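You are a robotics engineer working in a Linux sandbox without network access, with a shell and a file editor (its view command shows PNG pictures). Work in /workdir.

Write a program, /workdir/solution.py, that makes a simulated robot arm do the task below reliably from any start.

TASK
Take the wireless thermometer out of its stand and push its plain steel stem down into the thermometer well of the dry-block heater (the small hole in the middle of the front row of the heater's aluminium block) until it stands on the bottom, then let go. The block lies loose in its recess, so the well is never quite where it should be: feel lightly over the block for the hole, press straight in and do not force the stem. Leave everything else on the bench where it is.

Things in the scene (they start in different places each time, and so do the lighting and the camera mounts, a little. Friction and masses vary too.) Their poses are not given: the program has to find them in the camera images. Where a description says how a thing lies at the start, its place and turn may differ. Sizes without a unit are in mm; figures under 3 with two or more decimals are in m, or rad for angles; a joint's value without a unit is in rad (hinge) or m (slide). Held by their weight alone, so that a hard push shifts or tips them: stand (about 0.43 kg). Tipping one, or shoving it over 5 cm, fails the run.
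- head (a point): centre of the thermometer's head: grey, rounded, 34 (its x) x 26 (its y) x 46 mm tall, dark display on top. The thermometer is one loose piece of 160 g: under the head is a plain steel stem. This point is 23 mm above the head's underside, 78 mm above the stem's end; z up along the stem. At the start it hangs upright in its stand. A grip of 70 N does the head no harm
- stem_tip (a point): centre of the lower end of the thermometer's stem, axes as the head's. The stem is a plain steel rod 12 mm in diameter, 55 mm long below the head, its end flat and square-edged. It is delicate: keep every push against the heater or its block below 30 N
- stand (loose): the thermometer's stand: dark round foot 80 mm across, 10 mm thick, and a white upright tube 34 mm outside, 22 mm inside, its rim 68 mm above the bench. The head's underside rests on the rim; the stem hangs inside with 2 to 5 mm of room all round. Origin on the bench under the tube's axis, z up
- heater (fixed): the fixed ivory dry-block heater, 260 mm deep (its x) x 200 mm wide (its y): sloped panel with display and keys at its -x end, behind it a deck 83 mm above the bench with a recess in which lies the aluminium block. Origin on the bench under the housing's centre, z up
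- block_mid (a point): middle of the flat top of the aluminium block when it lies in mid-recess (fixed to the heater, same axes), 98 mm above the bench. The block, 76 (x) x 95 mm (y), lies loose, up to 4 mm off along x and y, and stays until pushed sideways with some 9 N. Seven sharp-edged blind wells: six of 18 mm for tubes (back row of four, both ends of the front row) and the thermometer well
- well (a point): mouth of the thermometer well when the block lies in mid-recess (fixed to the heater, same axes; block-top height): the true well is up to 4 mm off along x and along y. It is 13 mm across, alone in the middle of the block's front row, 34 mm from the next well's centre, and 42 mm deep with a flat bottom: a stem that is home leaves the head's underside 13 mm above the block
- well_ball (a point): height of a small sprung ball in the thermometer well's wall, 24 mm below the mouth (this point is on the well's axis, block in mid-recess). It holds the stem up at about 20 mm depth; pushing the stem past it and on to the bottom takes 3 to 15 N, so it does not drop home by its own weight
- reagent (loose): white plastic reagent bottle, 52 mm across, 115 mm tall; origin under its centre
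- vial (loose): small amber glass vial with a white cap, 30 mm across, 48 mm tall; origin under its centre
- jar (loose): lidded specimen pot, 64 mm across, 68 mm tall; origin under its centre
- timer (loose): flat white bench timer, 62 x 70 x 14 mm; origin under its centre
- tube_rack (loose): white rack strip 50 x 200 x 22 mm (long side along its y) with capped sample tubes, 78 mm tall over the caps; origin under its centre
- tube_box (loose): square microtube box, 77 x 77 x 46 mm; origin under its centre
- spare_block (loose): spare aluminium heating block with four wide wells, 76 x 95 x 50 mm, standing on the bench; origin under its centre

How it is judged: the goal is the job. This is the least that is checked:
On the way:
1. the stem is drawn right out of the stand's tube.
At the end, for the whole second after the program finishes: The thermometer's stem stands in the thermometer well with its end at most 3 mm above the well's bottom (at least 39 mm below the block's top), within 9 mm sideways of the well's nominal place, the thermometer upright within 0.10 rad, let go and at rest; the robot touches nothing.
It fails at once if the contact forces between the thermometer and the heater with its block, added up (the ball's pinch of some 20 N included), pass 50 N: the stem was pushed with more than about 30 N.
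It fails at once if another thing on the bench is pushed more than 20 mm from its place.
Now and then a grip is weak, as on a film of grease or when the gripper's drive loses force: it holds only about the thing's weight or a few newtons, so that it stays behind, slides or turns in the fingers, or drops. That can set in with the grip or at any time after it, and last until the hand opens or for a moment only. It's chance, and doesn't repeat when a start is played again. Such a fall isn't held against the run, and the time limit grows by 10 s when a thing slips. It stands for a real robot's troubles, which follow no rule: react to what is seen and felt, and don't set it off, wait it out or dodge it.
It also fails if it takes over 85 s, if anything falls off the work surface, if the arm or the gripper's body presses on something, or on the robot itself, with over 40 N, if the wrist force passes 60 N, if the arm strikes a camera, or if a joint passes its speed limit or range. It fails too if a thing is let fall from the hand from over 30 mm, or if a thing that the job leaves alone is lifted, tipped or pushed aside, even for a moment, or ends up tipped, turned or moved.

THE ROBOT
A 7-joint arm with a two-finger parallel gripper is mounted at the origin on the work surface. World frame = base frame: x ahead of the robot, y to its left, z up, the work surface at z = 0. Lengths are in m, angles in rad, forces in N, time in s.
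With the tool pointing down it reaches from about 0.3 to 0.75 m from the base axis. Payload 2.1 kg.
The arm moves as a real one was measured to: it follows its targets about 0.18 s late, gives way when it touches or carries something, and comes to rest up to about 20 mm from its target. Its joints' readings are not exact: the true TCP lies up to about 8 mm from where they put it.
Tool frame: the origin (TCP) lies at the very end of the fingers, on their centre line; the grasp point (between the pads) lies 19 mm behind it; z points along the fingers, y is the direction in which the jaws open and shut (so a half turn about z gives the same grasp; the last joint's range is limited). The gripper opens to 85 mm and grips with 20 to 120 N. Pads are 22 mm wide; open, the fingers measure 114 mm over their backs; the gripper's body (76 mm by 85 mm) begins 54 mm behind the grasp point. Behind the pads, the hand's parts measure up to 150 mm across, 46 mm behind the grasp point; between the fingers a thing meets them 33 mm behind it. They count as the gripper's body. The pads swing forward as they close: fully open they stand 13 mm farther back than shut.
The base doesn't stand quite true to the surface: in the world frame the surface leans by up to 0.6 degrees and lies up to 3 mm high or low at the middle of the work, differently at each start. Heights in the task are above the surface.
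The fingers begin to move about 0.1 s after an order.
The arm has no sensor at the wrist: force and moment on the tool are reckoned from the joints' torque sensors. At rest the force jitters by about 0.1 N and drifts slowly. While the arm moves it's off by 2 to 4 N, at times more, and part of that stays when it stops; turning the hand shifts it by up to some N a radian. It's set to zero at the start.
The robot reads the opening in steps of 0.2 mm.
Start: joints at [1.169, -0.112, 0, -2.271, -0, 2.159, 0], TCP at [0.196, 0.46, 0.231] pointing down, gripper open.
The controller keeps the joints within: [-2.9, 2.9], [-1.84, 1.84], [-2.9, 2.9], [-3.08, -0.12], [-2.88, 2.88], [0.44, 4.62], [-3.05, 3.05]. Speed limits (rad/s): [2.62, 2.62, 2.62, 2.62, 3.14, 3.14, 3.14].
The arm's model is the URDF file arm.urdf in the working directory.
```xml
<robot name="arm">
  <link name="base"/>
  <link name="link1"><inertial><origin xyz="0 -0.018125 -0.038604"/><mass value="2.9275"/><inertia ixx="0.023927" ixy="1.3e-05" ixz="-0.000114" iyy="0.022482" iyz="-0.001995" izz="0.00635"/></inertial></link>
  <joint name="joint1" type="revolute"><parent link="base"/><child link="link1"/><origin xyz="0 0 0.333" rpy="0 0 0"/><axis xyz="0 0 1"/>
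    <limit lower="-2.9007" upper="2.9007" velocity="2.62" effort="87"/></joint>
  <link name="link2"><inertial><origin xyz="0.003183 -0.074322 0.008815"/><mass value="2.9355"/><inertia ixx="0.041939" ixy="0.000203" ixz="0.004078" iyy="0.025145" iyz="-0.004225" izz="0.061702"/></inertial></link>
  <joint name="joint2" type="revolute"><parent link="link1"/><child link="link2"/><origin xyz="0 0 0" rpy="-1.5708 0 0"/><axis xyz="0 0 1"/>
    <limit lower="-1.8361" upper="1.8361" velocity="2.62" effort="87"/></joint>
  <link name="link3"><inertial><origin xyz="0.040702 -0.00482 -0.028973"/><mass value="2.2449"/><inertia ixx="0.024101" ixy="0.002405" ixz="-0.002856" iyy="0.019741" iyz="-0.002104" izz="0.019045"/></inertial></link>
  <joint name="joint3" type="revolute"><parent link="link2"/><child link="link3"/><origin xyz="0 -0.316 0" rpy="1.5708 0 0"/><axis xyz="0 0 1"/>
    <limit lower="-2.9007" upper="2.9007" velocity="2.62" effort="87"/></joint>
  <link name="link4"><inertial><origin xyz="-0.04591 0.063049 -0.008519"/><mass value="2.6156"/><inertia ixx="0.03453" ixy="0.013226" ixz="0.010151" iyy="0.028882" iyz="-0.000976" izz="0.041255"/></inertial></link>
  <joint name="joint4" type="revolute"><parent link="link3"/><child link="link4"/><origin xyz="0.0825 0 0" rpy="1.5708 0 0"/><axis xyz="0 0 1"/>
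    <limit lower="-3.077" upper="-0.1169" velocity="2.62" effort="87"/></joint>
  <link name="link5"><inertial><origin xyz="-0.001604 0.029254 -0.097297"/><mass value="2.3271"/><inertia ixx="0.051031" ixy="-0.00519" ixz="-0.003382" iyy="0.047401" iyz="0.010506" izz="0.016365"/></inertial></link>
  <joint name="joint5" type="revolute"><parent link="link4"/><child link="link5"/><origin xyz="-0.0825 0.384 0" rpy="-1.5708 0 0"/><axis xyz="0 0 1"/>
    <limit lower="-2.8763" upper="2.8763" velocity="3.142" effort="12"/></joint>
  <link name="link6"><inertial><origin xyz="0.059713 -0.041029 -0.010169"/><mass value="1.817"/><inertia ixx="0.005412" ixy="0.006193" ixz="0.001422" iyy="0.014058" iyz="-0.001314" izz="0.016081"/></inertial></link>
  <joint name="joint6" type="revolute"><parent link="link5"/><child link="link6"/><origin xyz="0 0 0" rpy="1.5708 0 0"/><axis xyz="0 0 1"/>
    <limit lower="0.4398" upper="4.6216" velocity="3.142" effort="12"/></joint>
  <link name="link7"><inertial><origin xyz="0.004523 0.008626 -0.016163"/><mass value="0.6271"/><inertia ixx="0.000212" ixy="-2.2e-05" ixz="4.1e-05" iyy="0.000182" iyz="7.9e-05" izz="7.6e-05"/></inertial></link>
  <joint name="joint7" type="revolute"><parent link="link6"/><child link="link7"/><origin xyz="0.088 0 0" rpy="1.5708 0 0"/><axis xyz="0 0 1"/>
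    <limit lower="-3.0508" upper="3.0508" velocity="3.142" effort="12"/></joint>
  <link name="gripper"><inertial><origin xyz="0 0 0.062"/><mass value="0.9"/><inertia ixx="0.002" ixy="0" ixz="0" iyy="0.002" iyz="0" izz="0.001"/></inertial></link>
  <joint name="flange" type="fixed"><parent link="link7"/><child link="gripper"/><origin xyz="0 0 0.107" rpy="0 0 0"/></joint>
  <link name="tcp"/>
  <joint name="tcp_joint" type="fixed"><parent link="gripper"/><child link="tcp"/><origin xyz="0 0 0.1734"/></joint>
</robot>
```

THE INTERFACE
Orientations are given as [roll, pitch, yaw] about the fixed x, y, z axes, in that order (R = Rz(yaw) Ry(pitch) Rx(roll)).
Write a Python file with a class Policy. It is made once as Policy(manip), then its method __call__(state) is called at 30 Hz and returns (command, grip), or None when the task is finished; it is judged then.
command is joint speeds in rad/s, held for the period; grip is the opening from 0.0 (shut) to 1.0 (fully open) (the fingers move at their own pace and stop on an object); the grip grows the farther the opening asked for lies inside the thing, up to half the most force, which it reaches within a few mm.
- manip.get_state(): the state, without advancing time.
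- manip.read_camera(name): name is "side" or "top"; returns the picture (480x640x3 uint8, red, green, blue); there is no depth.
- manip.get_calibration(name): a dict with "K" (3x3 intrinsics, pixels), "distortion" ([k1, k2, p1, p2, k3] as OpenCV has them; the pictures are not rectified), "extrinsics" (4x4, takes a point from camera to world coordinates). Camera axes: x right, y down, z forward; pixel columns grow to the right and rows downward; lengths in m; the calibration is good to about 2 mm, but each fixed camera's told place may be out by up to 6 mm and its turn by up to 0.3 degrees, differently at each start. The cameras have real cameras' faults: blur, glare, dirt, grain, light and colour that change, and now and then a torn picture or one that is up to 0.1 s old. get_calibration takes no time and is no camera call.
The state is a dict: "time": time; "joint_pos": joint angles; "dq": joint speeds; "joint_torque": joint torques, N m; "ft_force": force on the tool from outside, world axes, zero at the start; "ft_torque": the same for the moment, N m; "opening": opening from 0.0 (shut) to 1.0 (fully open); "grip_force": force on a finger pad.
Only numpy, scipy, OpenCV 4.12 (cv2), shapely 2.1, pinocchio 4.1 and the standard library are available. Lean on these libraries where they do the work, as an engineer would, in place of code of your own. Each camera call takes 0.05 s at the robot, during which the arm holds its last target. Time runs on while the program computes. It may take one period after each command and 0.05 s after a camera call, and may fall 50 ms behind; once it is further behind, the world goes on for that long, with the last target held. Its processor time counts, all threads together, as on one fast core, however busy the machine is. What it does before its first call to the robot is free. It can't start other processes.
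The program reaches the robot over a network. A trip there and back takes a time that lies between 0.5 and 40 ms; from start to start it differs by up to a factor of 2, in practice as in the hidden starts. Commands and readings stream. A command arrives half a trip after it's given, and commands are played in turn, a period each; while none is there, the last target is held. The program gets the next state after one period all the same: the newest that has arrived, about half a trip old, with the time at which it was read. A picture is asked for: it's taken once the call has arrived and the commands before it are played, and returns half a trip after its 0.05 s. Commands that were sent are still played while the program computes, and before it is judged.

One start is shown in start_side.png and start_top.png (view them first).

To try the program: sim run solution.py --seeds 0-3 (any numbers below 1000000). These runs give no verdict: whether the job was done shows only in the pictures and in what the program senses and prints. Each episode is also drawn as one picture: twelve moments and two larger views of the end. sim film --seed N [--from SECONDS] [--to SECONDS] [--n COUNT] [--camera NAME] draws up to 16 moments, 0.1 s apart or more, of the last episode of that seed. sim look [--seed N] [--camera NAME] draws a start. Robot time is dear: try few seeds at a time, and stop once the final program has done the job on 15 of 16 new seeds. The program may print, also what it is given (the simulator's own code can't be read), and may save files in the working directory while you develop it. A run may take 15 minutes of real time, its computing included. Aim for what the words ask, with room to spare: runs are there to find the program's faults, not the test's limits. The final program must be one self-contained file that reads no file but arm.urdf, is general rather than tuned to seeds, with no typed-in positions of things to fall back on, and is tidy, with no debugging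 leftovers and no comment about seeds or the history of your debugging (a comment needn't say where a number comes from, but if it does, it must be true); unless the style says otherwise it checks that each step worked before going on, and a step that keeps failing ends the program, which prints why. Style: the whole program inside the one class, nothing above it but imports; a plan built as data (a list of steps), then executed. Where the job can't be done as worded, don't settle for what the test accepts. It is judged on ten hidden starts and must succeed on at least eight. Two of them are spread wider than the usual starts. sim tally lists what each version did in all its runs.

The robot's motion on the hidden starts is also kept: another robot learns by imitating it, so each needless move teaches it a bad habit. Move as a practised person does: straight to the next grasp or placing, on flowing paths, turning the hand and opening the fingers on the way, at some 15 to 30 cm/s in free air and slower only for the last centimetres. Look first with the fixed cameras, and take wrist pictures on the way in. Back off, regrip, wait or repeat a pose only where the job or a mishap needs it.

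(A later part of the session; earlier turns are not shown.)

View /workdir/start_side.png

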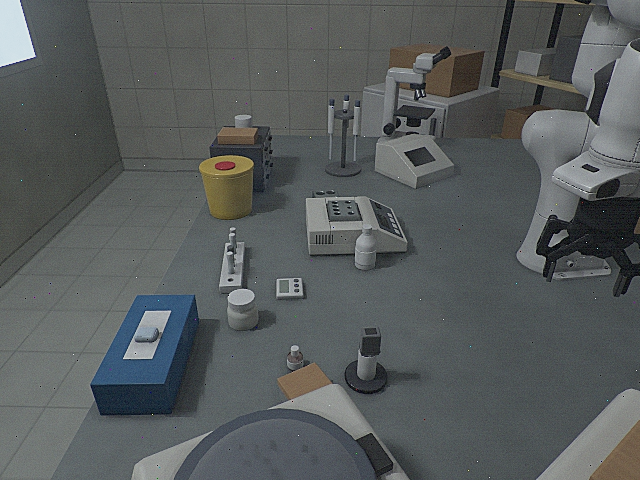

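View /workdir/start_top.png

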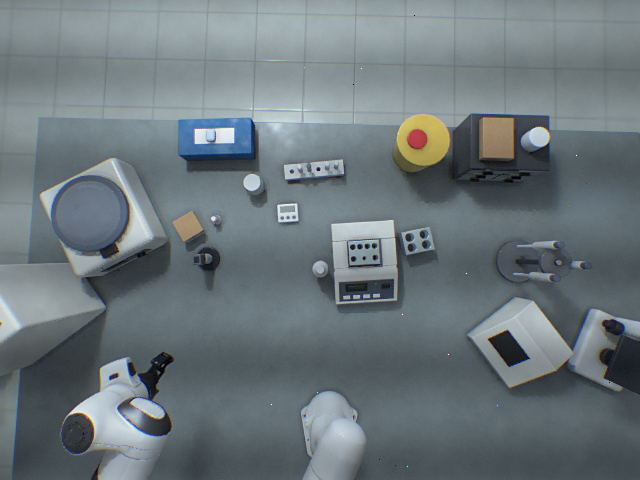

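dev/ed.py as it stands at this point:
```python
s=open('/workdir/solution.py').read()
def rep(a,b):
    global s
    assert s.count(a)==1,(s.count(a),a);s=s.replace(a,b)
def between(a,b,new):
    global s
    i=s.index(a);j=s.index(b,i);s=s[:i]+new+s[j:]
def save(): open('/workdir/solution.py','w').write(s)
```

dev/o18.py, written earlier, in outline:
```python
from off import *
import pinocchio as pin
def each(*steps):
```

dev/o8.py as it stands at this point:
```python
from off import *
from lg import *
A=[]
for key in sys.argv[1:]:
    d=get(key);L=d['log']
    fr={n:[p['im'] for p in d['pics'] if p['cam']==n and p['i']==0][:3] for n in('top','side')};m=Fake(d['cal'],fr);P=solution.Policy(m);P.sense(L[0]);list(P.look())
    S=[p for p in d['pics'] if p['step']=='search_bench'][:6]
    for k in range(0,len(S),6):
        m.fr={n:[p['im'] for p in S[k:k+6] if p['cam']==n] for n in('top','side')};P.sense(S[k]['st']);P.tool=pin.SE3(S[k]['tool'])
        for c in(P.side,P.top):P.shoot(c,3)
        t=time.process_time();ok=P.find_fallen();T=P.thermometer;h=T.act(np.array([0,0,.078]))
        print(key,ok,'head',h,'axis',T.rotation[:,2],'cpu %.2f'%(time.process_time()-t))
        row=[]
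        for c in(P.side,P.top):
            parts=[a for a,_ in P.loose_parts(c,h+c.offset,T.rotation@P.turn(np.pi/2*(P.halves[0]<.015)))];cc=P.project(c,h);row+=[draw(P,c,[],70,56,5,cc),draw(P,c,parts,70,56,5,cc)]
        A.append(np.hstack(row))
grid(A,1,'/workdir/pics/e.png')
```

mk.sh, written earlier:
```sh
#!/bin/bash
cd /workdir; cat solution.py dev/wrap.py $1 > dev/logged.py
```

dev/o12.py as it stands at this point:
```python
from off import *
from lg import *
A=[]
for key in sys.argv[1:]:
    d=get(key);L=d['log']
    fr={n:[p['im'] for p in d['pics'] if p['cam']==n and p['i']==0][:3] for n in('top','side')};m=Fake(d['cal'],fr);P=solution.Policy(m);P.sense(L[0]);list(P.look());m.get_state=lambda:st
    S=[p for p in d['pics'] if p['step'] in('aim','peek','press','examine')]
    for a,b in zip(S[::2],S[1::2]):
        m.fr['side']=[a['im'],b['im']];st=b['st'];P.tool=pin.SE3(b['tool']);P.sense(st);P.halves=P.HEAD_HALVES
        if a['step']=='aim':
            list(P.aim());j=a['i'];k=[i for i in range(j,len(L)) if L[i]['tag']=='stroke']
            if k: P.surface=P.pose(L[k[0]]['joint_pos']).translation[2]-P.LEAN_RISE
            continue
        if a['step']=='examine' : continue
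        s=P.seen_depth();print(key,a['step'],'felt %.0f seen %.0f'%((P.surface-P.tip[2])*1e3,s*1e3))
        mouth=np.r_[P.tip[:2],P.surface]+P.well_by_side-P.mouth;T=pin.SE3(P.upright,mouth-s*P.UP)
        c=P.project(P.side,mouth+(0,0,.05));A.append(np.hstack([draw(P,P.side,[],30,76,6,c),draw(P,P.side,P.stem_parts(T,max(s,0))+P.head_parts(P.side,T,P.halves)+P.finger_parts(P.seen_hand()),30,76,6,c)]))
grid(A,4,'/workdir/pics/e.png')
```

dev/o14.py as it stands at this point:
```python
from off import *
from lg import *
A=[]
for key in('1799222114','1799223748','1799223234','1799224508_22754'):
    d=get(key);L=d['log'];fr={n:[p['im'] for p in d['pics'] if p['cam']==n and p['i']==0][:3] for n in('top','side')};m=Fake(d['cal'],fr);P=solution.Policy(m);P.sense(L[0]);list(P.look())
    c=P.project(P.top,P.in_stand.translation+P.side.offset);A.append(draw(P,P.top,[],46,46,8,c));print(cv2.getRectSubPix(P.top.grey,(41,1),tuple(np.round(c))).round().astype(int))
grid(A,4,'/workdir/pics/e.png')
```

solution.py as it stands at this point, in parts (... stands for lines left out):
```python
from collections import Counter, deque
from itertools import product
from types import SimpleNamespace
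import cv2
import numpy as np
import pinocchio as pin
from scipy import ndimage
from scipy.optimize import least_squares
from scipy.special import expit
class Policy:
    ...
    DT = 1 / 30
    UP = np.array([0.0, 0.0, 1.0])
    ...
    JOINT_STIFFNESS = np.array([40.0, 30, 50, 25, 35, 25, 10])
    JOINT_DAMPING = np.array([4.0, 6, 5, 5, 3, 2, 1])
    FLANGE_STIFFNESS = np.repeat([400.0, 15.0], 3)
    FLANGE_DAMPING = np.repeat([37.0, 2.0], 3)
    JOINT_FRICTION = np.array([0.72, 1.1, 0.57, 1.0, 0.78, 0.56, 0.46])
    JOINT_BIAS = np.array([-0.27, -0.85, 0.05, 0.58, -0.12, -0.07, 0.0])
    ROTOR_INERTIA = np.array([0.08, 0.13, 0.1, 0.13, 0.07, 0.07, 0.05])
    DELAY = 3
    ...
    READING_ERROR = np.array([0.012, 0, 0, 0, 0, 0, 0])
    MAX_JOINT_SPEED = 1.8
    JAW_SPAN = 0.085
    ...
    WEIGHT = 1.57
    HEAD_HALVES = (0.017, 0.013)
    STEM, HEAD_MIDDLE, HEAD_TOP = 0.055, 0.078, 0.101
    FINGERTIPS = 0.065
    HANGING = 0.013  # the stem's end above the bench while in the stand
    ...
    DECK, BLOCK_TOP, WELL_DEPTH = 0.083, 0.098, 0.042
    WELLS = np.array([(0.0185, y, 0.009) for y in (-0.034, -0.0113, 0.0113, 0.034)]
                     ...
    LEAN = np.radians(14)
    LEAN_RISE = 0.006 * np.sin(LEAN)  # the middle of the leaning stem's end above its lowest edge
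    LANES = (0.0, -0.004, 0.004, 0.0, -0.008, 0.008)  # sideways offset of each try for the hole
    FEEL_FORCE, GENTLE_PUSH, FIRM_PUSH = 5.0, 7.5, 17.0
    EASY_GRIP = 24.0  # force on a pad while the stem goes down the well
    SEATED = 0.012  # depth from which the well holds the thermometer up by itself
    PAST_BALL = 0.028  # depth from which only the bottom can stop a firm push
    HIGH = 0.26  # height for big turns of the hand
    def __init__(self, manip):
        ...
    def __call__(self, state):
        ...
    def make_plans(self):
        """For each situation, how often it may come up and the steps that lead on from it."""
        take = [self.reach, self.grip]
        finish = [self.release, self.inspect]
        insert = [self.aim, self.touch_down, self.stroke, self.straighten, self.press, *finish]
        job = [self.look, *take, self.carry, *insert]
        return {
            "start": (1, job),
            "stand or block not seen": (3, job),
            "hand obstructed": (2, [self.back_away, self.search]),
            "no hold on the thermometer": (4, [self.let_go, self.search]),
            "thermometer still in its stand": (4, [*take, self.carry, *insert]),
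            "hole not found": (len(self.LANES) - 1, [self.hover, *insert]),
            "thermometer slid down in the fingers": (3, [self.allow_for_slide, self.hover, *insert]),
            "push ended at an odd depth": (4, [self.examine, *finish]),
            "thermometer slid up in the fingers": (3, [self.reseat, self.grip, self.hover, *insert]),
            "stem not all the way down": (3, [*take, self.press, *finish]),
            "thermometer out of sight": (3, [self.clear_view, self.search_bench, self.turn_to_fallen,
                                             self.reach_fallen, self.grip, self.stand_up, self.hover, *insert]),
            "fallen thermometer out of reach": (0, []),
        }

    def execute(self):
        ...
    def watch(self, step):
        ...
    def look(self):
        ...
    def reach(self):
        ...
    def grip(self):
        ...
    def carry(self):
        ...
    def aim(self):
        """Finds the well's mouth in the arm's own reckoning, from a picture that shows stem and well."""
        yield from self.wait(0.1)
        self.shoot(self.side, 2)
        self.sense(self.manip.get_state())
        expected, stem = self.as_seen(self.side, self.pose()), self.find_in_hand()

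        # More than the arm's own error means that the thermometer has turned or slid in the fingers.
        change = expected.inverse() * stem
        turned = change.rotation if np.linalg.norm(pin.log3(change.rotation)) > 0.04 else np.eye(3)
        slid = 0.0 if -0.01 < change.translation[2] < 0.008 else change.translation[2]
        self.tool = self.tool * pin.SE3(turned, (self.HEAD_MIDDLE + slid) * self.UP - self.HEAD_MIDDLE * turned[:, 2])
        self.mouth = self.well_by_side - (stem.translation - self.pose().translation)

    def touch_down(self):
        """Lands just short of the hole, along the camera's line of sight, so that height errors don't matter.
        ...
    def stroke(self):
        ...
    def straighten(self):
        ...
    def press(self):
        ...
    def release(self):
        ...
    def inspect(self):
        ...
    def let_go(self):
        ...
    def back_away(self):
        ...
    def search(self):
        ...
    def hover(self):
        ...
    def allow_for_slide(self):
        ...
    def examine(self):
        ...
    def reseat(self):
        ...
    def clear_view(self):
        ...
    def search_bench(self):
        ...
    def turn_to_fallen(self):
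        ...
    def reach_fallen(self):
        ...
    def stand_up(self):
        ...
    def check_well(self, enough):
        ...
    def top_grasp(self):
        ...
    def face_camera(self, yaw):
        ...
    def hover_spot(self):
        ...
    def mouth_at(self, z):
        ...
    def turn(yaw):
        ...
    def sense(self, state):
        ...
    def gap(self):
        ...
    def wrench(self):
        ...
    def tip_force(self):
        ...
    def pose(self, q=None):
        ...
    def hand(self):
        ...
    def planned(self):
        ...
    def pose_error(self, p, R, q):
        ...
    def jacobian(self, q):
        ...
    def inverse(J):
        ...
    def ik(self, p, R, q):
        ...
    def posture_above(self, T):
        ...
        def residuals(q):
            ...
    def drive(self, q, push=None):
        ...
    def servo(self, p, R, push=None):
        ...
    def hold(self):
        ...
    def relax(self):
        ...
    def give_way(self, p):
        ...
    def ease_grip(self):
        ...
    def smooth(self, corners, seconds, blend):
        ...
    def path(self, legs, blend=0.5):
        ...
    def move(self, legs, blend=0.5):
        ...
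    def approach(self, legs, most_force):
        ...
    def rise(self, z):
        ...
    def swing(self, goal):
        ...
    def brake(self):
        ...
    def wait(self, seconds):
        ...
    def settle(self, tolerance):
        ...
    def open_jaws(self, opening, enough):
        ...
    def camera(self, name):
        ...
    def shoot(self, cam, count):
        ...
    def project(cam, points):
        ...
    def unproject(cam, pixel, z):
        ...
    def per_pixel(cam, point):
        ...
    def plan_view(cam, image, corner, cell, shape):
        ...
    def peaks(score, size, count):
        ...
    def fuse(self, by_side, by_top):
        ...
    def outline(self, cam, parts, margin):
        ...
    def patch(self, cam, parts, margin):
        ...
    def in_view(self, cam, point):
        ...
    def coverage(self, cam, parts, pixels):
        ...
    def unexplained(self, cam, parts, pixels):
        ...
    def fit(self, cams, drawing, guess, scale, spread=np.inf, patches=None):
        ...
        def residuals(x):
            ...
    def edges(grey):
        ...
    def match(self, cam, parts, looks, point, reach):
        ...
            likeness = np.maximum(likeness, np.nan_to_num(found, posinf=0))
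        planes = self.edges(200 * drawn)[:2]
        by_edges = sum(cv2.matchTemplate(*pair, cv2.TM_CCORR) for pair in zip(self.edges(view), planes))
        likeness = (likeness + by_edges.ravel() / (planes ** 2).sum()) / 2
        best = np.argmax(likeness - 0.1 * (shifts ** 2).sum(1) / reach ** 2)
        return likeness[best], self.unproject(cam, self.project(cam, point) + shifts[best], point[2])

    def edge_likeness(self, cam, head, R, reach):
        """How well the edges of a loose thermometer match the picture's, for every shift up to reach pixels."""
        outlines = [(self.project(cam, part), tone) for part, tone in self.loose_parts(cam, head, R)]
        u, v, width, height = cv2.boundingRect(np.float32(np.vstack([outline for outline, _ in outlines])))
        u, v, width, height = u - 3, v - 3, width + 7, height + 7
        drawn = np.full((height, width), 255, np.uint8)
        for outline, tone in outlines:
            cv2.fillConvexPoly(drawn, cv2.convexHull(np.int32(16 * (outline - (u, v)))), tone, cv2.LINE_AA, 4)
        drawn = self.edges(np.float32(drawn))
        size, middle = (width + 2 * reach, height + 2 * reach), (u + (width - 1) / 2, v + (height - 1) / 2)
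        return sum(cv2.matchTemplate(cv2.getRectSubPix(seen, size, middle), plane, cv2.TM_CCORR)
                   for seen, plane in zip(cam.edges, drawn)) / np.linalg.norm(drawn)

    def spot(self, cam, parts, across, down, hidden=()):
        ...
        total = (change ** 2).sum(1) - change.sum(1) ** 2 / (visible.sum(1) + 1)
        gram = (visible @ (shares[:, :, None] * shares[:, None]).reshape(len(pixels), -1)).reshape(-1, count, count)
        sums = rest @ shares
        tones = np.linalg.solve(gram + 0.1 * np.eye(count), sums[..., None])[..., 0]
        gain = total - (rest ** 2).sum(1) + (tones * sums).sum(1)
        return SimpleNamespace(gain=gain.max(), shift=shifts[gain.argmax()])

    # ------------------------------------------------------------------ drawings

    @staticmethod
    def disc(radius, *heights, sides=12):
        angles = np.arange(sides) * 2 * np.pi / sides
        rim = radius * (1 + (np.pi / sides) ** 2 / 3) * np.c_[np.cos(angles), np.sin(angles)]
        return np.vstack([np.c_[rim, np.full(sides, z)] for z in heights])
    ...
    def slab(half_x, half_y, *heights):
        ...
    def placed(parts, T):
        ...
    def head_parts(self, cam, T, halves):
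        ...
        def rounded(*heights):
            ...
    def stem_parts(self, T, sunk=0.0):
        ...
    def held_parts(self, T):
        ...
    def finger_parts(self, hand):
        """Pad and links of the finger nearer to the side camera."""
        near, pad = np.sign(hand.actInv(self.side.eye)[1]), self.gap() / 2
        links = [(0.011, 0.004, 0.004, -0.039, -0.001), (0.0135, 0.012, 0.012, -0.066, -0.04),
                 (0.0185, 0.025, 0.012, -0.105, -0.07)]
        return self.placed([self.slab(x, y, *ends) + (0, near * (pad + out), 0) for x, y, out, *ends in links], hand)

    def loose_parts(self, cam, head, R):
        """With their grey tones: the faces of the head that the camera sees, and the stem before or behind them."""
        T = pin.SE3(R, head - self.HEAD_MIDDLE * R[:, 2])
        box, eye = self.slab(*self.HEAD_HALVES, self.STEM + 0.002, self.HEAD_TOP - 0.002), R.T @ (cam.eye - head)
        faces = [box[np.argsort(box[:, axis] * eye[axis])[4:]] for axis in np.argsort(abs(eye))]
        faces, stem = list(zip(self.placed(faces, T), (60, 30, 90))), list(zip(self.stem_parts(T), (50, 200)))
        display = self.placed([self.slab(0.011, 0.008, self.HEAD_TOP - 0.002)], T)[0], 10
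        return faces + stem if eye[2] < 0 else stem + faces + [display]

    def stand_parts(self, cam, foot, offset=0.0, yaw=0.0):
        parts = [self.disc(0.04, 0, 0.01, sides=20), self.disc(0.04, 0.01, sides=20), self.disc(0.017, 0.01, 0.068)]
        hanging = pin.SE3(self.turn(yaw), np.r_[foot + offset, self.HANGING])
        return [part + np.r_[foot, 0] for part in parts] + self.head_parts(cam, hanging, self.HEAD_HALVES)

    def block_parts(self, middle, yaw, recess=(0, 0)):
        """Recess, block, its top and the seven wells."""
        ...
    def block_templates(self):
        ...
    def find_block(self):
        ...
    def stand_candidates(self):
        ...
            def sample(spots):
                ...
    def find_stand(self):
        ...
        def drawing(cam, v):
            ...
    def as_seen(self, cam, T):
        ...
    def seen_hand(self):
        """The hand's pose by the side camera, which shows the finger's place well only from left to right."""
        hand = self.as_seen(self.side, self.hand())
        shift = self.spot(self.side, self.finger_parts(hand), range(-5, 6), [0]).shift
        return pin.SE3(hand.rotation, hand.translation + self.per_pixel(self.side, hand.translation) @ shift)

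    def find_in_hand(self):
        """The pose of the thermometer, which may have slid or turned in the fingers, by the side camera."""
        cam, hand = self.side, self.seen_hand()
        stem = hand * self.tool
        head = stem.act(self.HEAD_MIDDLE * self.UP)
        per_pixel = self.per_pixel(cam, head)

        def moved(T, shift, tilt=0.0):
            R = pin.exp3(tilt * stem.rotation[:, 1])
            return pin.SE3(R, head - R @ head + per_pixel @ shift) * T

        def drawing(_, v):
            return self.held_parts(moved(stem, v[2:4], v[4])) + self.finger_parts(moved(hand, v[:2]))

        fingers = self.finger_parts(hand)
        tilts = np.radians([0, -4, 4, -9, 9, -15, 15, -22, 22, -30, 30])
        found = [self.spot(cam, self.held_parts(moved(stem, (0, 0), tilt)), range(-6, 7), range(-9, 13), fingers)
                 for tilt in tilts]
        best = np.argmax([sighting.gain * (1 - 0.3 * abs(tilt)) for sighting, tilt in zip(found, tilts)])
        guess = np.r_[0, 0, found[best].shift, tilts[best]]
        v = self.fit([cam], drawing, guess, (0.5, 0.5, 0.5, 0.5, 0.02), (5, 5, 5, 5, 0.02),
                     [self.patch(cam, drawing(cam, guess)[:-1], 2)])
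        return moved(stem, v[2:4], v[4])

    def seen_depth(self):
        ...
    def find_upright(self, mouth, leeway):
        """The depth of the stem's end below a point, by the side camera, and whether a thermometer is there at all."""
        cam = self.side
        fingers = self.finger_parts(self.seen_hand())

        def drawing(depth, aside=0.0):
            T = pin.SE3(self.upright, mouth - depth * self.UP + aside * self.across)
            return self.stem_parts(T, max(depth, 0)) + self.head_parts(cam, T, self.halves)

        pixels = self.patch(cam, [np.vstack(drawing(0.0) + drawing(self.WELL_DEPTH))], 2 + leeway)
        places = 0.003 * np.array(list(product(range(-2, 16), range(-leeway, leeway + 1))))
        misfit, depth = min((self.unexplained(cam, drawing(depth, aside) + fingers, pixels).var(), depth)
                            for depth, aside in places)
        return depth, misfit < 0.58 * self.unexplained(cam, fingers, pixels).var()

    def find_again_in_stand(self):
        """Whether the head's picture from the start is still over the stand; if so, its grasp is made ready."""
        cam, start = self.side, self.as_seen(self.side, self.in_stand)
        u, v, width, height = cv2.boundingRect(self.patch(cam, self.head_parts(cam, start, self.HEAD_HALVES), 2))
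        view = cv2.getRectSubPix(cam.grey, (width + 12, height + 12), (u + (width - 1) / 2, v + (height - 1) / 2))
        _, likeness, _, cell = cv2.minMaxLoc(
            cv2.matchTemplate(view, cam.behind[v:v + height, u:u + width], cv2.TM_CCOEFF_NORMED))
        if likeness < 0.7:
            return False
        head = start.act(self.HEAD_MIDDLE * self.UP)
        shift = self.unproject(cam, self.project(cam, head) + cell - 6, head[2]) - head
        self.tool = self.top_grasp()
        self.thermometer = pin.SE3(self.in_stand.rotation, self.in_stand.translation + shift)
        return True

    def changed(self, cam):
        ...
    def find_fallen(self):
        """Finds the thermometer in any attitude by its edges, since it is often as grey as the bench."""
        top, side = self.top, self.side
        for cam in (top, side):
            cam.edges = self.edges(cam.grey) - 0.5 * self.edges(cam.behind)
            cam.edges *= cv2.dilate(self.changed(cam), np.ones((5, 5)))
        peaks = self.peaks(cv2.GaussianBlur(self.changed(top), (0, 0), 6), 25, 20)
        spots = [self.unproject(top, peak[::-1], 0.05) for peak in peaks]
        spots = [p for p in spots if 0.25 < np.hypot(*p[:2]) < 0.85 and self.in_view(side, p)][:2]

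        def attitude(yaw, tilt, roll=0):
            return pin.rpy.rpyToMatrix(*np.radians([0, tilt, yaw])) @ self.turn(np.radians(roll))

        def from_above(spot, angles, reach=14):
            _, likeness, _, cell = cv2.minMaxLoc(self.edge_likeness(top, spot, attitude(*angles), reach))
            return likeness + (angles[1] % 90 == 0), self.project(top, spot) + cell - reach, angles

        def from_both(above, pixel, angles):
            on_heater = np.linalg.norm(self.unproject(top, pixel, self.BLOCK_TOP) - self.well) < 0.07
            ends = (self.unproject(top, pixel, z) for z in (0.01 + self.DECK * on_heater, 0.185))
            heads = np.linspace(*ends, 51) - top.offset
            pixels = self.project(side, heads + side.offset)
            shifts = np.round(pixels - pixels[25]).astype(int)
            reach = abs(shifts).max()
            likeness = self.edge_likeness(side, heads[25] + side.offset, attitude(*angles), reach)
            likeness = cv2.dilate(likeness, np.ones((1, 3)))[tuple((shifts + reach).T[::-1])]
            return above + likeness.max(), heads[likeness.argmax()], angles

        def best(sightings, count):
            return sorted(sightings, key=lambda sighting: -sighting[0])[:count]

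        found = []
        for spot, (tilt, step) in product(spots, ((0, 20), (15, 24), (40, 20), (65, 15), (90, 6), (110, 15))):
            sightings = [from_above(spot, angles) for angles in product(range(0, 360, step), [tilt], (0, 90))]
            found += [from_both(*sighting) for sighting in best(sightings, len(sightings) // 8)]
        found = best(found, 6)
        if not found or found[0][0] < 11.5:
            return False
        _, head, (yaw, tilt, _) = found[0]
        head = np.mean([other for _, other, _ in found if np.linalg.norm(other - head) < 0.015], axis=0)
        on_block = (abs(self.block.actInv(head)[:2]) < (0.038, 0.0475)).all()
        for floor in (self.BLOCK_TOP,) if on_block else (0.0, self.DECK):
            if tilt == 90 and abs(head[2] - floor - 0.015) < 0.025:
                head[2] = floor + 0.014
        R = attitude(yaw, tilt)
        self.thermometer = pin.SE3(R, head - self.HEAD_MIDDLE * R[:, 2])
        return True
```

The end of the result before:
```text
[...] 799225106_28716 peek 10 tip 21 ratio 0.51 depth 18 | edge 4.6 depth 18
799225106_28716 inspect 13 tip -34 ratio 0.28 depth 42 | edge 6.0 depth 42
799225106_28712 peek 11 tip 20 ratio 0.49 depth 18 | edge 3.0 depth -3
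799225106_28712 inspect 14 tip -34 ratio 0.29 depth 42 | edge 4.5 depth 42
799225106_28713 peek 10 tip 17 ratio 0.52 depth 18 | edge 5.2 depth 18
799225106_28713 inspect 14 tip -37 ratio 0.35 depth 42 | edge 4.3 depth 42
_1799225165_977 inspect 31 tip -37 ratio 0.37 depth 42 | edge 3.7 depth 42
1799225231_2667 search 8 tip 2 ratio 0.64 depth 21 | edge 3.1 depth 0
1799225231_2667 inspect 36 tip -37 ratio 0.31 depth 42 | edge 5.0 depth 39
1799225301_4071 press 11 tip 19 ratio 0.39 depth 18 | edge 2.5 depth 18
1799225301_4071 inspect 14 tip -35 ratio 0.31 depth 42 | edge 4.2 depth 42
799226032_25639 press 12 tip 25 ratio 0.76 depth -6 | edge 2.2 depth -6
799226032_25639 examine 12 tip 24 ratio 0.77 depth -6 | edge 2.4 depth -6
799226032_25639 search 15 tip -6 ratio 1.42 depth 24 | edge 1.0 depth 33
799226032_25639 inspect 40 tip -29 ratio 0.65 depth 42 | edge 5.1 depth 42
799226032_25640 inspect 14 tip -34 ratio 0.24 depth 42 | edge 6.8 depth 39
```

```bash
cd /workdir/dev && python3 - <<'EOF'
from ed import *
import ed
between("    def edge_likeness(self","    # ------------------------------------------------------------------ drawings",'''    def new_edges(self, cam, hidden=()):
        """The picture's edges, discounted where the untouched scene had them too; hidden parts are left out."""
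        return (self.edges(cam.grey) - 0.5 * self.edges(cam.behind)) * (self.outline(cam, hidden, 1) == 0)

    def edge_likeness(self, cam, seen, parts, tones, reach):
        """How well a drawing's edges match the edges seen, for every shift up to reach pixels."""
        outlines = [self.project(cam, part) for part in parts]
        u, v, width, height = cv2.boundingRect(np.float32(np.vstack(outlines)))
        u, v, width, height = u - 3, v - 3, width + 7, height + 7
        drawn = np.full((height, width), 255, np.uint8)
        for outline, tone in zip(outlines, tones):
            cv2.fillConvexPoly(drawn, cv2.convexHull(np.int32(16 * (outline - (u, v)))), tone, cv2.LINE_AA, 4)
        drawn = self.edges(np.float32(drawn))[:len(seen)]
        size, middle = (width + 2 * reach, height + 2 * reach), (u + (width - 1) / 2, v + (height - 1) / 2)
        return sum(cv2.matchTemplate(cv2.getRectSubPix(plane, size, middle), template, cv2.TM_CCORR)
                   for plane, template in zip(seen, drawn)) / np.linalg.norm(drawn)

    def tone_likeness(self, cam, parts, shifts, hidden=()):
        """For each pixel shift, how much of the picture's change from the untouched scene a drawing explains."""
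        pixels = self.patch(cam, parts, 2)
        shares = self.coverage(cam, parts, pixels).astype(np.float32)
        count = shares.shape[1]
        index = (shifts @ (1, 640))[:, None] + pixels @ (1, 640)
        now, before = (np.log((image.take(index, mode="clip") + 10) / 100) for image in (cam.grey, cam.behind))
        visible = 1 - self.outline(cam, hidden, 1).take(index, mode="clip").astype(np.float32)
        change, rest = (now - before) * visible, (now - shares[:, 0] * before) * visible
        total = (change ** 2).sum(1) - change.sum(1) ** 2 / (visible.sum(1) + 1)
        gram = (visible @ (shares[:, :, None] * shares[:, None]).reshape(len(pixels), -1)).reshape(-1, count, count)
        sums = rest @ shares
        tones = np.linalg.solve(gram + 0.1 * np.eye(count), sums[..., None])[..., 0]
        return total - (rest ** 2).sum(1) + (tones * sums).sum(1)

''')
rep("""        shift = self.spot(self.side, self.finger_parts(hand), range(-5, 6), [0]).shift
""","""        shifts = np.array(list(product(range(-5, 6), [0])))
        shift = shifts[self.tone_likeness(self.side, self.finger_parts(hand), shifts).argmax()]
""")
between("        fingers = self.finger_parts(hand)\n        tilts","        v = self.fit([cam], drawing, guess, (0.5",'''        def likeness(tilt):
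            """Tones alone can be misled by the arm's shadow, edges alone by the background: both must agree."""
            parts = self.held_parts(moved(stem, (0, 0), tilt))
            by_edges = self.edge_likeness(cam, edges, parts, (110, 110, 110, 15, 110, 40), 12)
            by_edges = cv2.dilate(by_edges, np.ones((3, 3)))[tuple((shifts + 12).T[::-1])]
            return by_edges.clip(0) * self.tone_likeness(cam, parts, shifts, fingers) * (0.7 if tilt else 1)

        fingers = self.finger_parts(hand)
        edges = self.new_edges(cam, fingers)[:2]
        tilts = np.radians([0, -8, 8, -15, 15, -22, 22, -30, 30])
        shifts = np.array(list(product(range(-6, 7), range(-9, 13))))
        tilt, shift = divmod(np.argmax([likeness(tilt) for tilt in tilts]), len(shifts))
        guess = np.r_[0, 0, shifts[shift], tilts[tilt]]
''')
between("        pixels = self.patch(cam, [np.vstack(drawing(0.0)","    def find_again_in_stand",'''        def likeness(depth):
            misfit = min(self.unexplained(cam, drawing(depth, 0.003 * aside) + fingers, pixels).var()
                         for aside in range(-leeway, leeway + 1))
            by_edges = self.edge_likeness(cam, edges, drawing(depth), (110, 110, 15, 110, 110, 200, 15), leeway)
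            return max(1 - misfit / misfit_without, 0) * by_edges[leeway - 1:leeway + 2].max()

        pixels = self.patch(cam, [np.vstack(drawing(0.0) + drawing(self.WELL_DEPTH))], 2 + leeway)
        edges, misfit_without = self.new_edges(cam, fingers)[:2], self.unexplained(cam, fingers, pixels).var()
        best, depth = max((likeness(depth), depth) for depth in np.arange(-0.006, 0.046, 0.003))
        self.dbg = best
        return depth, best > 1

''')
rep("""        for cam in (top, side):
            cam.edges = self.edges(cam.grey) - 0.5 * self.edges(cam.behind)
            cam.edges *= cv2.dilate(self.changed(cam), np.ones((5, 5)))
""","""        edges = {cam.name: self.new_edges(cam) * cv2.dilate(self.changed(cam), np.ones((5, 5))) for cam in (top, side)}
""")
rep("""        def from_above(spot, angles, reach=14):
            _, likeness, _, cell = cv2.minMaxLoc(self.edge_likeness(top, spot, attitude(*angles), reach))
""","""        def compare(cam, head, angles, reach):
            return self.edge_likeness(cam, edges[cam.name], *self.loose_parts(cam, head, attitude(*angles)), reach)

        def from_above(spot, angles, reach=14):
            _, likeness, _, cell = cv2.minMaxLoc(compare(top, spot, angles, reach))
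""")
rep("self.edge_likeness(side, heads[25] + side.offset, attitude(*angles), reach)","compare(side, heads[25] + side.offset, angles, reach)")
between("    def loose_parts(self","    def stand_parts(",'''    def loose_parts(self, cam, head, R):
        """The faces of the head that the camera sees with the stem before or behind them, and their grey tones."""
        T = pin.SE3(R, head - self.HEAD_MIDDLE * R[:, 2])
        box, eye = self.slab(*self.HEAD_HALVES, self.STEM + 0.002, self.HEAD_TOP - 0.002), R.T @ (cam.eye - head)
        faces = [box[np.argsort(box[:, axis] * eye[axis])[4:]] for axis in np.argsort(abs(eye))]
        display, stem = self.slab(0.011, 0.008, self.HEAD_TOP - 0.002), self.stem_parts(T)[:2]
        if eye[2] < 0:
            return self.placed(faces, T) + stem, (60, 30, 90, 50, 200)
        return stem + self.placed(faces + [display], T), (50, 200, 60, 30, 90, 10)

''')
rep("""        turned = change.rotation if np.linalg.norm(pin.log3(change.rotation)) > 0.04 else np.eye(3)
""","""        angle = np.linalg.norm(pin.log3(change.rotation))
        turned = change.rotation if angle > 0.04 else np.eye(3)
""")
rep("""        self.mouth = self.well_by_side - (stem.translation - self.pose().translation)
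""","""        self.mouth = self.well_by_side - (stem.translation - self.pose().translation)
        if slid or angle > 0.12:
            return "thermometer sits askew in the fingers"
""")
rep('''            "thermometer slid down in the fingers": (3''','''            "thermometer sits askew in the fingers": (5, [self.hover, *insert]),
            "thermometer slid down in the fingers": (3''')
save()
EOF
cat > o20.py <<'EOF'
from o18 import *
import v26_solution
V=v26_solution.Policy(next(starts()))
for name in each('aim'):
    t=time.process_time();T=P.find_in_hand();t=time.process_time()-t;ex=P.as_seen(P.side,P.pose()).inverse();c=ex*T
    vars(V).update({k:v for k,v in vars(P).items() if k not in('plans','program')});o=ex*V.find_in_hand()
    f=lambda c:np.r_[c.translation[[0,2]]*1e3,np.degrees(pin.log3(c.rotation)[1])].round(1)
    if abs(f(c)-f(o)).max()>.6 or abs(f(c)[2])>2 or abs(f(c)[1])>7: print(name,'new',f(c),'old',f(o),'cpu %.2f'%t)
R=[]
for name in each('inspect','search'):
    if 'search' in name and np.linalg.norm(P.tip[:2]-P.well[:2])>.06: continue
    d,ok=P.find_upright(P.well_by_side,1)
    if not ok or d<.038 or P.dbg<2.3: print(name,'%.0f %.2f'%(d*1e3,P.dbg))
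    else: R.append(round(d*1e3))
print(R)
for name in each('peek','press','examine'): print(name,'felt %.0f seen %.0f'%((P.well[2]-P.tip[2])*1e3,P.find_upright(P.well_by_side,3)[0]*1e3))
EOF
export OMP_NUM_THREADS=1; python3 o20.py; sed -i 's/parts=\[a for a,_ in P.loose_parts(\(.*\))\];cc/parts=P.loose_parts(\1)[0];cc/' o8.py; python3 o8.py 1799224508_22752 1799221722 1799222291 1799224138 1799225231; python3 o12.py 1799224508_22752 1799224508_22754 1799224509_22756 1799224400_20616 1799225106_28712 1799225106_28713 1799225106_28714 1799225106_28716
```

```text
799219711_15212 aim 8 new [ 4.   2.9 -2.1] old [ 4.   2.9 -2.1] cpu 0.18
799219711_15212 aim 12 new [-3.8  7.7 -0.7] old [-3.8  7.7 -0.7] cpu 0.20
799219711_15212 aim 17 new [-5.9  7.1  0.7] old [-5.9  7.1  0.7] cpu 0.21
799219842_19864 aim 13 new [ 3.9 -5.9  4.4] old [ 3.9 -5.8  4.4] cpu 0.26
799219842_19867 aim 12 new [-1.5 27.3 -0.1] old [-1.5 27.3 -0.1] cpu 0.17
799219842_19865 aim 8 new [ 3.4 -8.8 -0.1] old [ 3.4 -8.8 -0.1] cpu 0.15
1799222291_1927 aim 7 new [-16.2 -31.6  -8.1] old [-16.2 -31.6  -8.1] cpu 0.18
1799223234_8544 aim 7 new [ 1.9  0.  -1.6] old [ 2.3  0.1 -2.3] cpu 0.17
1799223234_8544 aim 9 new [  1.7 -15.5  -0.2] old [  1.7 -15.5  -0.2] cpu 0.23
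1799223234_8544 aim 14 new [-3.2 -0.8  2.7] old [-3.2 -0.8  2.7] cpu 0.19
799223826_12715 aim 8 new [-44.7  37.   29.9] old [-34.   34.6  30. ] cpu 0.15
799223826_12715 aim 47 new [-1.6  2.3  0.1] old [-1.6  1.3 -0.1] cpu 0.12
799224138_16124 aim 7 new [ 4.6 28.5  0. ] old [-47.5  28.7  30.1] cpu 0.20
1799225231_2667 aim 7 new [  4.3 -26.   -0. ] old [ 11.  -39.7  -0. ] cpu 0.14
1799225231_2667 aim 28 new [-23.5   7.7  23.2] old [-23.5   7.7  23.2] cpu 0.17
799226032_25639 aim 8 new [ 1.1 -0.8 -0.2] old [ 12.2 -22.5 -21.8] cpu 0.15
799226032_25639 aim 32 new [-7.7  3.3  2.7] old [-8.4  3.3  3.8] cpu 0.18
799221230_14544 inspect 14 36 5.45
799221231_14541 inspect 15 42 2.13
799221625_22239 inspect 12 18 5.07
799221722_23566 search 37 45 0.00
799222114_28737 search 7 -6 0.08
799222201_31573 search 7 45 0.00
1799222291_1927 search 8 3 0.09
1799223234_8544 inspect 21 21 3.53
799223748_10639 search 7 -6 0.08
799223826_12715 inspect 14 45 -0.00
799224138_16124 search 9 45 -0.00
799224508_22752 inspect 13 3 2.97
799224508_22752 search 28 3 5.32
799224508_22752 search 41 3 5.15
799224508_22752 search 55 3 5.35
1799225231_2667 search 8 0 0.86
799226032_25639 search 15 45 -0.00
799226032_25639 inspect 40 42 1.81
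[42, 42, 42, 42, 42, 42, 42, 42, 42, 45, 39, 42, 39, 39, 39, 42, 39, 42, 42, 42, 39, 42, 39, 42, 42, 45, 45, 42, 42, 42, 42, 42, 42, 42, 42, 42, 42, 42]
799219842_19861 examine 14 felt 45 seen 36
799219842_19864 examine 11 felt 1 seen 6
799219842_19867 examine 15 felt 7 seen 12
1799221013_3342 examine 15 felt 40 seen 36
799221531_20890 examine 15 felt 60 seen -6
1799223234_8544 examine 19 felt 15 seen 12
799224400_20616 press 12 felt 23 seen 0
799224400_20616 examine 12 felt 22 seen 0
799224508_22754 peek 12 felt 22 seen 0
799224508_22754 press 12 felt 22 seen 0
799224508_22754 examine 12 felt 21 seen 0
799224508_22752 peek 10 felt 22 seen 6
799224508_22752 press 11 felt 23 seen 0
799224508_22752 examine 12 felt 22 seen 6
799224509_22756 peek 12 felt 21 seen 6
799224509_22756 press 12 felt 22 seen 6
799224509_22756 examine 13 felt 21 seen 9
799225106_28714 peek 10 felt 21 seen 18
799225106_28716 peek 10 felt 21 seen 18
799225106_28712 peek 11 felt 20 seen 18
799225106_28713 peek 10 felt 17 seen 18
1799225301_4071 press 11 felt 19 seen 18
799226032_25639 press 12 felt 25 seen -6
799226032_25639 examine 12 felt 24 seen -6
1799224508_22752 True head [ 0.58   -0.0633  0.1804] axis [0. 0. 1.] cpu 3.01
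1799221722 True head [0.4999 0.0882 0.014 ] axis [-0.5878 -0.809   0.    ] cpu 2.54
1799222291 True head [ 0.5963 -0.2626  0.1435] axis [0. 0. 1.] cpu 3.25
1799224138 False head [0.493  0.3361 0.0917] axis [0. 0. 1.] cpu 2.90
1799225231 True head [ 0.6287 -0.2673  0.1215] axis [-0.     -0.9063  0.4226] cpu 3.86
1799224508_22752 peek felt 21 seen 0
1799224508_22752 press felt 22 seen -3
1799224508_22754 peek felt 19 seen 0
1799224508_22754 press felt 20 seen 0
1799224509_22756 peek felt 21 seen 6
1799224509_22756 press felt 22 seen 6
1799224400_20616 press felt 26 seen -3
1799225106_28712 peek felt 20 seen 18
1799225106_28713 peek felt 20 seen 18
1799225106_28714 peek felt 20 seen 18
1799225106_28716 peek felt 20 seen 18
```

```bash
cd /workdir/dev && python3 - <<'EOF'
from ed import *
rep("        self.dbg = best\n","")
rep("likeness + (angles[1] % 90 == 0)","likeness + (angles[1] == 90)")
save()
EOF
cd ..; python3 - <<'EOF'
import re,ast
s=open('/workdir/solution.py').read()
t=ast.parse(s);c=[n for n in t.body if isinstance(n,ast.ClassDef)][0]
names=[n.name for n in c.body if isinstance(n,ast.FunctionDef)]+[x.id for n in c.body if isinstance(n,ast.Assign) for tt in n.targets for x in ast.walk(tt) if isinstance(x,ast.Name)]
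print('unused',[n for n in names if len(re.findall(r'\b'+n+r'\b',s))<2], 'dups',{n for n in names if names.count(n)>1})
used=set(re.findall(r'self\.(\w+)',s));stored={n.attr for n in ast.walk(t) if isinstance(n,ast.Attribute) and isinstance(n.ctx,ast.Store)}
print('undefined',used-set(names)-stored)
print([l for l in s.splitlines() if 'dbg' in l or 'seed' in l.lower() or len(l)>120], len(s.splitlines()))
EOF
sim run solution.py --seeds 212,216-218 | grep -v drawn
```

```text
unused ['__init__', '__call__'] dups set()
undefined set()
[] 1077
seed 212: ran (16.06 s, 0.82 s of it while the program computed)
  peaks (forces smoothed over 0.04 s; joint_speed as a share of its limit): {'wrist_N': 7.0, 'joint_speed': 0.35}
  printed:
    The thermometer stands in its well.
seed 216: ran (15.47 s, 0.97 s of it while the program computed)
  peaks (forces smoothed over 0.04 s; joint_speed as a share of its limit): {'wrist_N': 6.53, 'joint_speed': 0.31}
  printed:
    The thermometer stands in its well.
seed 217: ran (15.52 s, 1.07 s of it while the program computed)
  peaks (forces smoothed over 0.04 s; joint_speed as a share of its limit): {'wrist_N': 7.2, 'joint_speed': 0.27}
  printed:
    The thermometer stands in its well.
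seed 218: ran (15.0 s, 0.53 s of it while the program computed)
  peaks (forces smoothed over 0.04 s; joint_speed as a share of its limit): {'wrist_N': 6.11, 'joint_speed': 0.26}
  printed:
    The thermometer stands in its well.
4 run
```

```bash
cd /workdir; for r in 219-222 223-226 227-231; do sim run solution.py --seeds $r | grep -v drawn; done
```

```text
seed 219: ran (15.48 s, 0.68 s of it while the program computed)
  peaks (forces smoothed over 0.04 s; joint_speed as a share of its limit): {'wrist_N': 5.26, 'joint_speed': 0.38}
  printed:
    The thermometer stands in its well.
seed 220: ran (16.19 s, 1.18 s of it while the program computed)
  peaks (forces smoothed over 0.04 s; joint_speed as a share of its limit): {'wrist_N': 6.97, 'joint_speed': 0.43}
  printed:
    The thermometer stands in its well.
seed 221: ran (16.75 s, 1.41 s of it while the program computed)
  peaks (forces smoothed over 0.04 s; joint_speed as a share of its limit): {'wrist_N': 7.45, 'joint_speed': 0.24}
  printed:
    The thermometer stands in its well.
seed 222: ran (15.87 s, 1.17 s of it while the program computed)
  peaks (forces smoothed over 0.04 s; joint_speed as a share of its limit): {'wrist_N': 5.71, 'joint_speed': 0.34}
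  printed:
    The thermometer stands in its well.
4 run
seed 223: ran (16.96 s, 0.72 s of it while the program computed)
  peaks (forces smoothed over 0.04 s; joint_speed as a share of its limit): {'wrist_N': 8.56, 'joint_speed': 0.3}
  printed:
    The thermometer stands in its well.
seed 224: ran (16.4 s, 0.69 s of it while the program computed)
  peaks (forces smoothed over 0.04 s; joint_speed as a share of its limit): {'wrist_N': 7.23, 'joint_speed': 0.29}
  printed:
    The thermometer stands in its well.
seed 225: ran (15.28 s, 0.74 s of it while the program computed)
  peaks (forces smoothed over 0.04 s; joint_speed as a share of its limit): {'wrist_N': 7.16, 'joint_speed': 0.26}
  printed:
    The thermometer stands in its well.
seed 226: ran (14.94 s, 0.67 s of it while the program computed)
  peaks (forces smoothed over 0.04 s; joint_speed as a share of its limit): {'wrist_N': 6.95, 'joint_speed': 0.31}
  printed:
    The thermometer stands in its well.
4 run
seed 227: ran (15.81 s, 0.63 s of it while the program computed)
  peaks (forces smoothed over 0.04 s; joint_speed as a share of its limit): {'wrist_N': 6.1, 'joint_speed': 0.34}
  printed:
    The thermometer stands in its well.
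seed 228: ran (15.06 s, 0.48 s of it while the program computed)
  peaks (forces smoothed over 0.04 s; joint_speed as a share of its limit): {'wrist_N': 8.1, 'joint_speed': 0.26}
  printed:
    The thermometer stands in its well.
seed 229: ran (15.47 s, 0.57 s of it while the program computed)
  peaks (forces smoothed over 0.04 s; joint_speed as a share of its limit): {'wrist_N': 6.25, 'joint_speed': 0.24}
  printed:
    The thermometer stands in its well.
seed 230: ran (16.13 s, 0.66 s of it while the program computed)
  peaks (forces smoothed over 0.04 s; joint_speed as a share of its limit): {'wrist_N': 7.36, 'joint_speed': 0.41}
  printed:
    The thermometer stands in its well.
seed 231: ran (15.93 s, 0.82 s of it while the program computed)
  peaks (forces smoothed over 0.04 s; joint_speed as a share of its limit): {'wrist_N': 7.28, 'joint_speed': 0.34}
  printed:
    The thermometer stands in its well.
5 run
```

```bash
cd /workdir; python3 - <<'EOF'
import cv2,glob,os,numpy as np
A=[]
for s in range(216,232):
    im=cv2.imread(max(glob.glob('/workdir/pics/film_*_%d.png'%s),key=os.path.getmtime));e=im[675:,600:]
    c=cv2.resize(e[145:260,245:405],None,fx=2.8,fy=2.8,interpolation=cv2.INTER_CUBIC);cv2.putText(c,str(s),(4,20),0,.7,(0,0,255),2);A.append(c)
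cv2.imwrite('/workdir/pics/e.png',np.vstack([np.hstack(A[i:i+4]) for i in range(0,16,4)]))
EOF
dev/mk.sh dev/fault.py
echo '{"step":"stroke","after":0.0,"dur":30,"extra":1.5}' > dev/fault.json;  sim run dev/logged.py --seeds 40
echo '{"step":"carry","after":1.1,"dur":0.45,"extra":3.0}' > dev/fault.json;  sim run dev/logged.py --seeds 48; sim tally | tail -5
```

View /workdir/pics/e.png

```text
seed 40: ran (22.62 s, 1.24 s of it while the program computed)
  peaks (forces smoothed over 0.04 s; joint_speed as a share of its limit): {'wrist_N': 9.0, 'joint_speed': 0.34}
  printed:
    11.1 s, press: push ended at an odd depth
    11.5 s, examine: thermometer slid up in the fingers
    The thermometer stands in its well.
    log /workdir/logs/r_1799226734_15692.pkl
seed 40 drawn, picture: /workdir/pics/film_133_40.png
1 run
seed 48: ran (33.72 s, 2.51 s of it while the program computed)
  peaks (forces smoothed over 0.04 s; joint_speed as a share of its limit): {'wrist_N': 7.78, 'joint_speed': 0.35}
  printed:
    6.2 s, carry: no hold on the thermometer
    7.2 s, search: thermometer out of sight
    The thermometer stands in its well.
    log /workdir/logs/r_1799226791_17224.pkl
seed 48 drawn, picture: /workdir/pics/film_134_48.png
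1 run
version 25, dev/logged.py: 1 runs, on seeds 47; peak wrist force 7 N, highest fall 0 mm, largest shift of a thing to be left alone 0 mm
version 26, solution.py: 16 runs, on seeds 200-215; peak wrist force 10 N, highest fall 31 mm, largest shift of a thing to be left alone 0 mm
version 27, dev/logged.py: 2 runs, on seeds 212-213; peak wrist force 9 N, highest fall 36 mm, largest shift of a thing to be left alone 0 mm
version 28, solution.py as it stands: 17 runs, on seeds 212,216-231; peak wrist force 9 N, highest fall 0 mm, largest shift of a thing to be left alone 0 mm
version 29, dev/logged.py: 2 runs, on seeds 40,48; peak wrist force 9 N, highest fall 106 mm, largest shift of a thing to be left alone 4 mm
```

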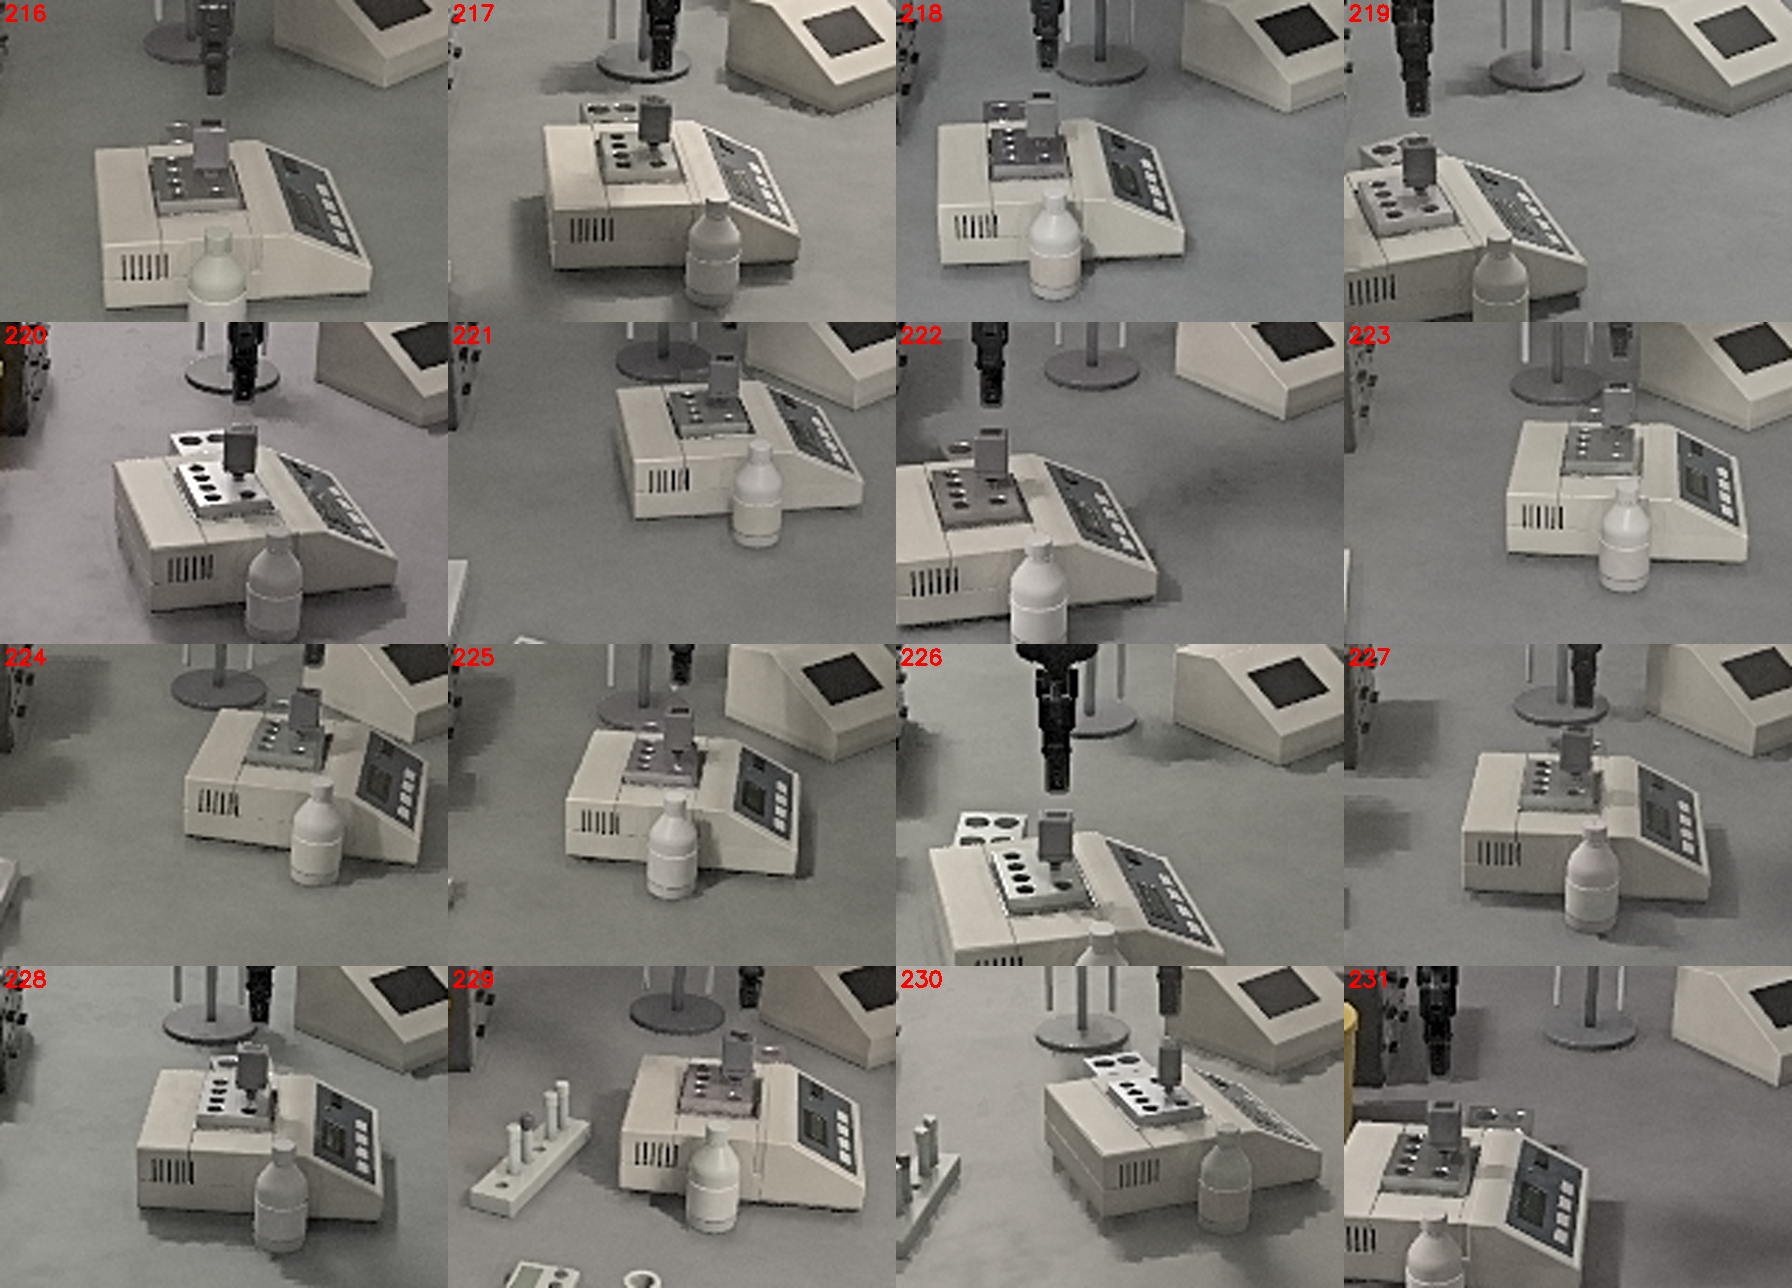

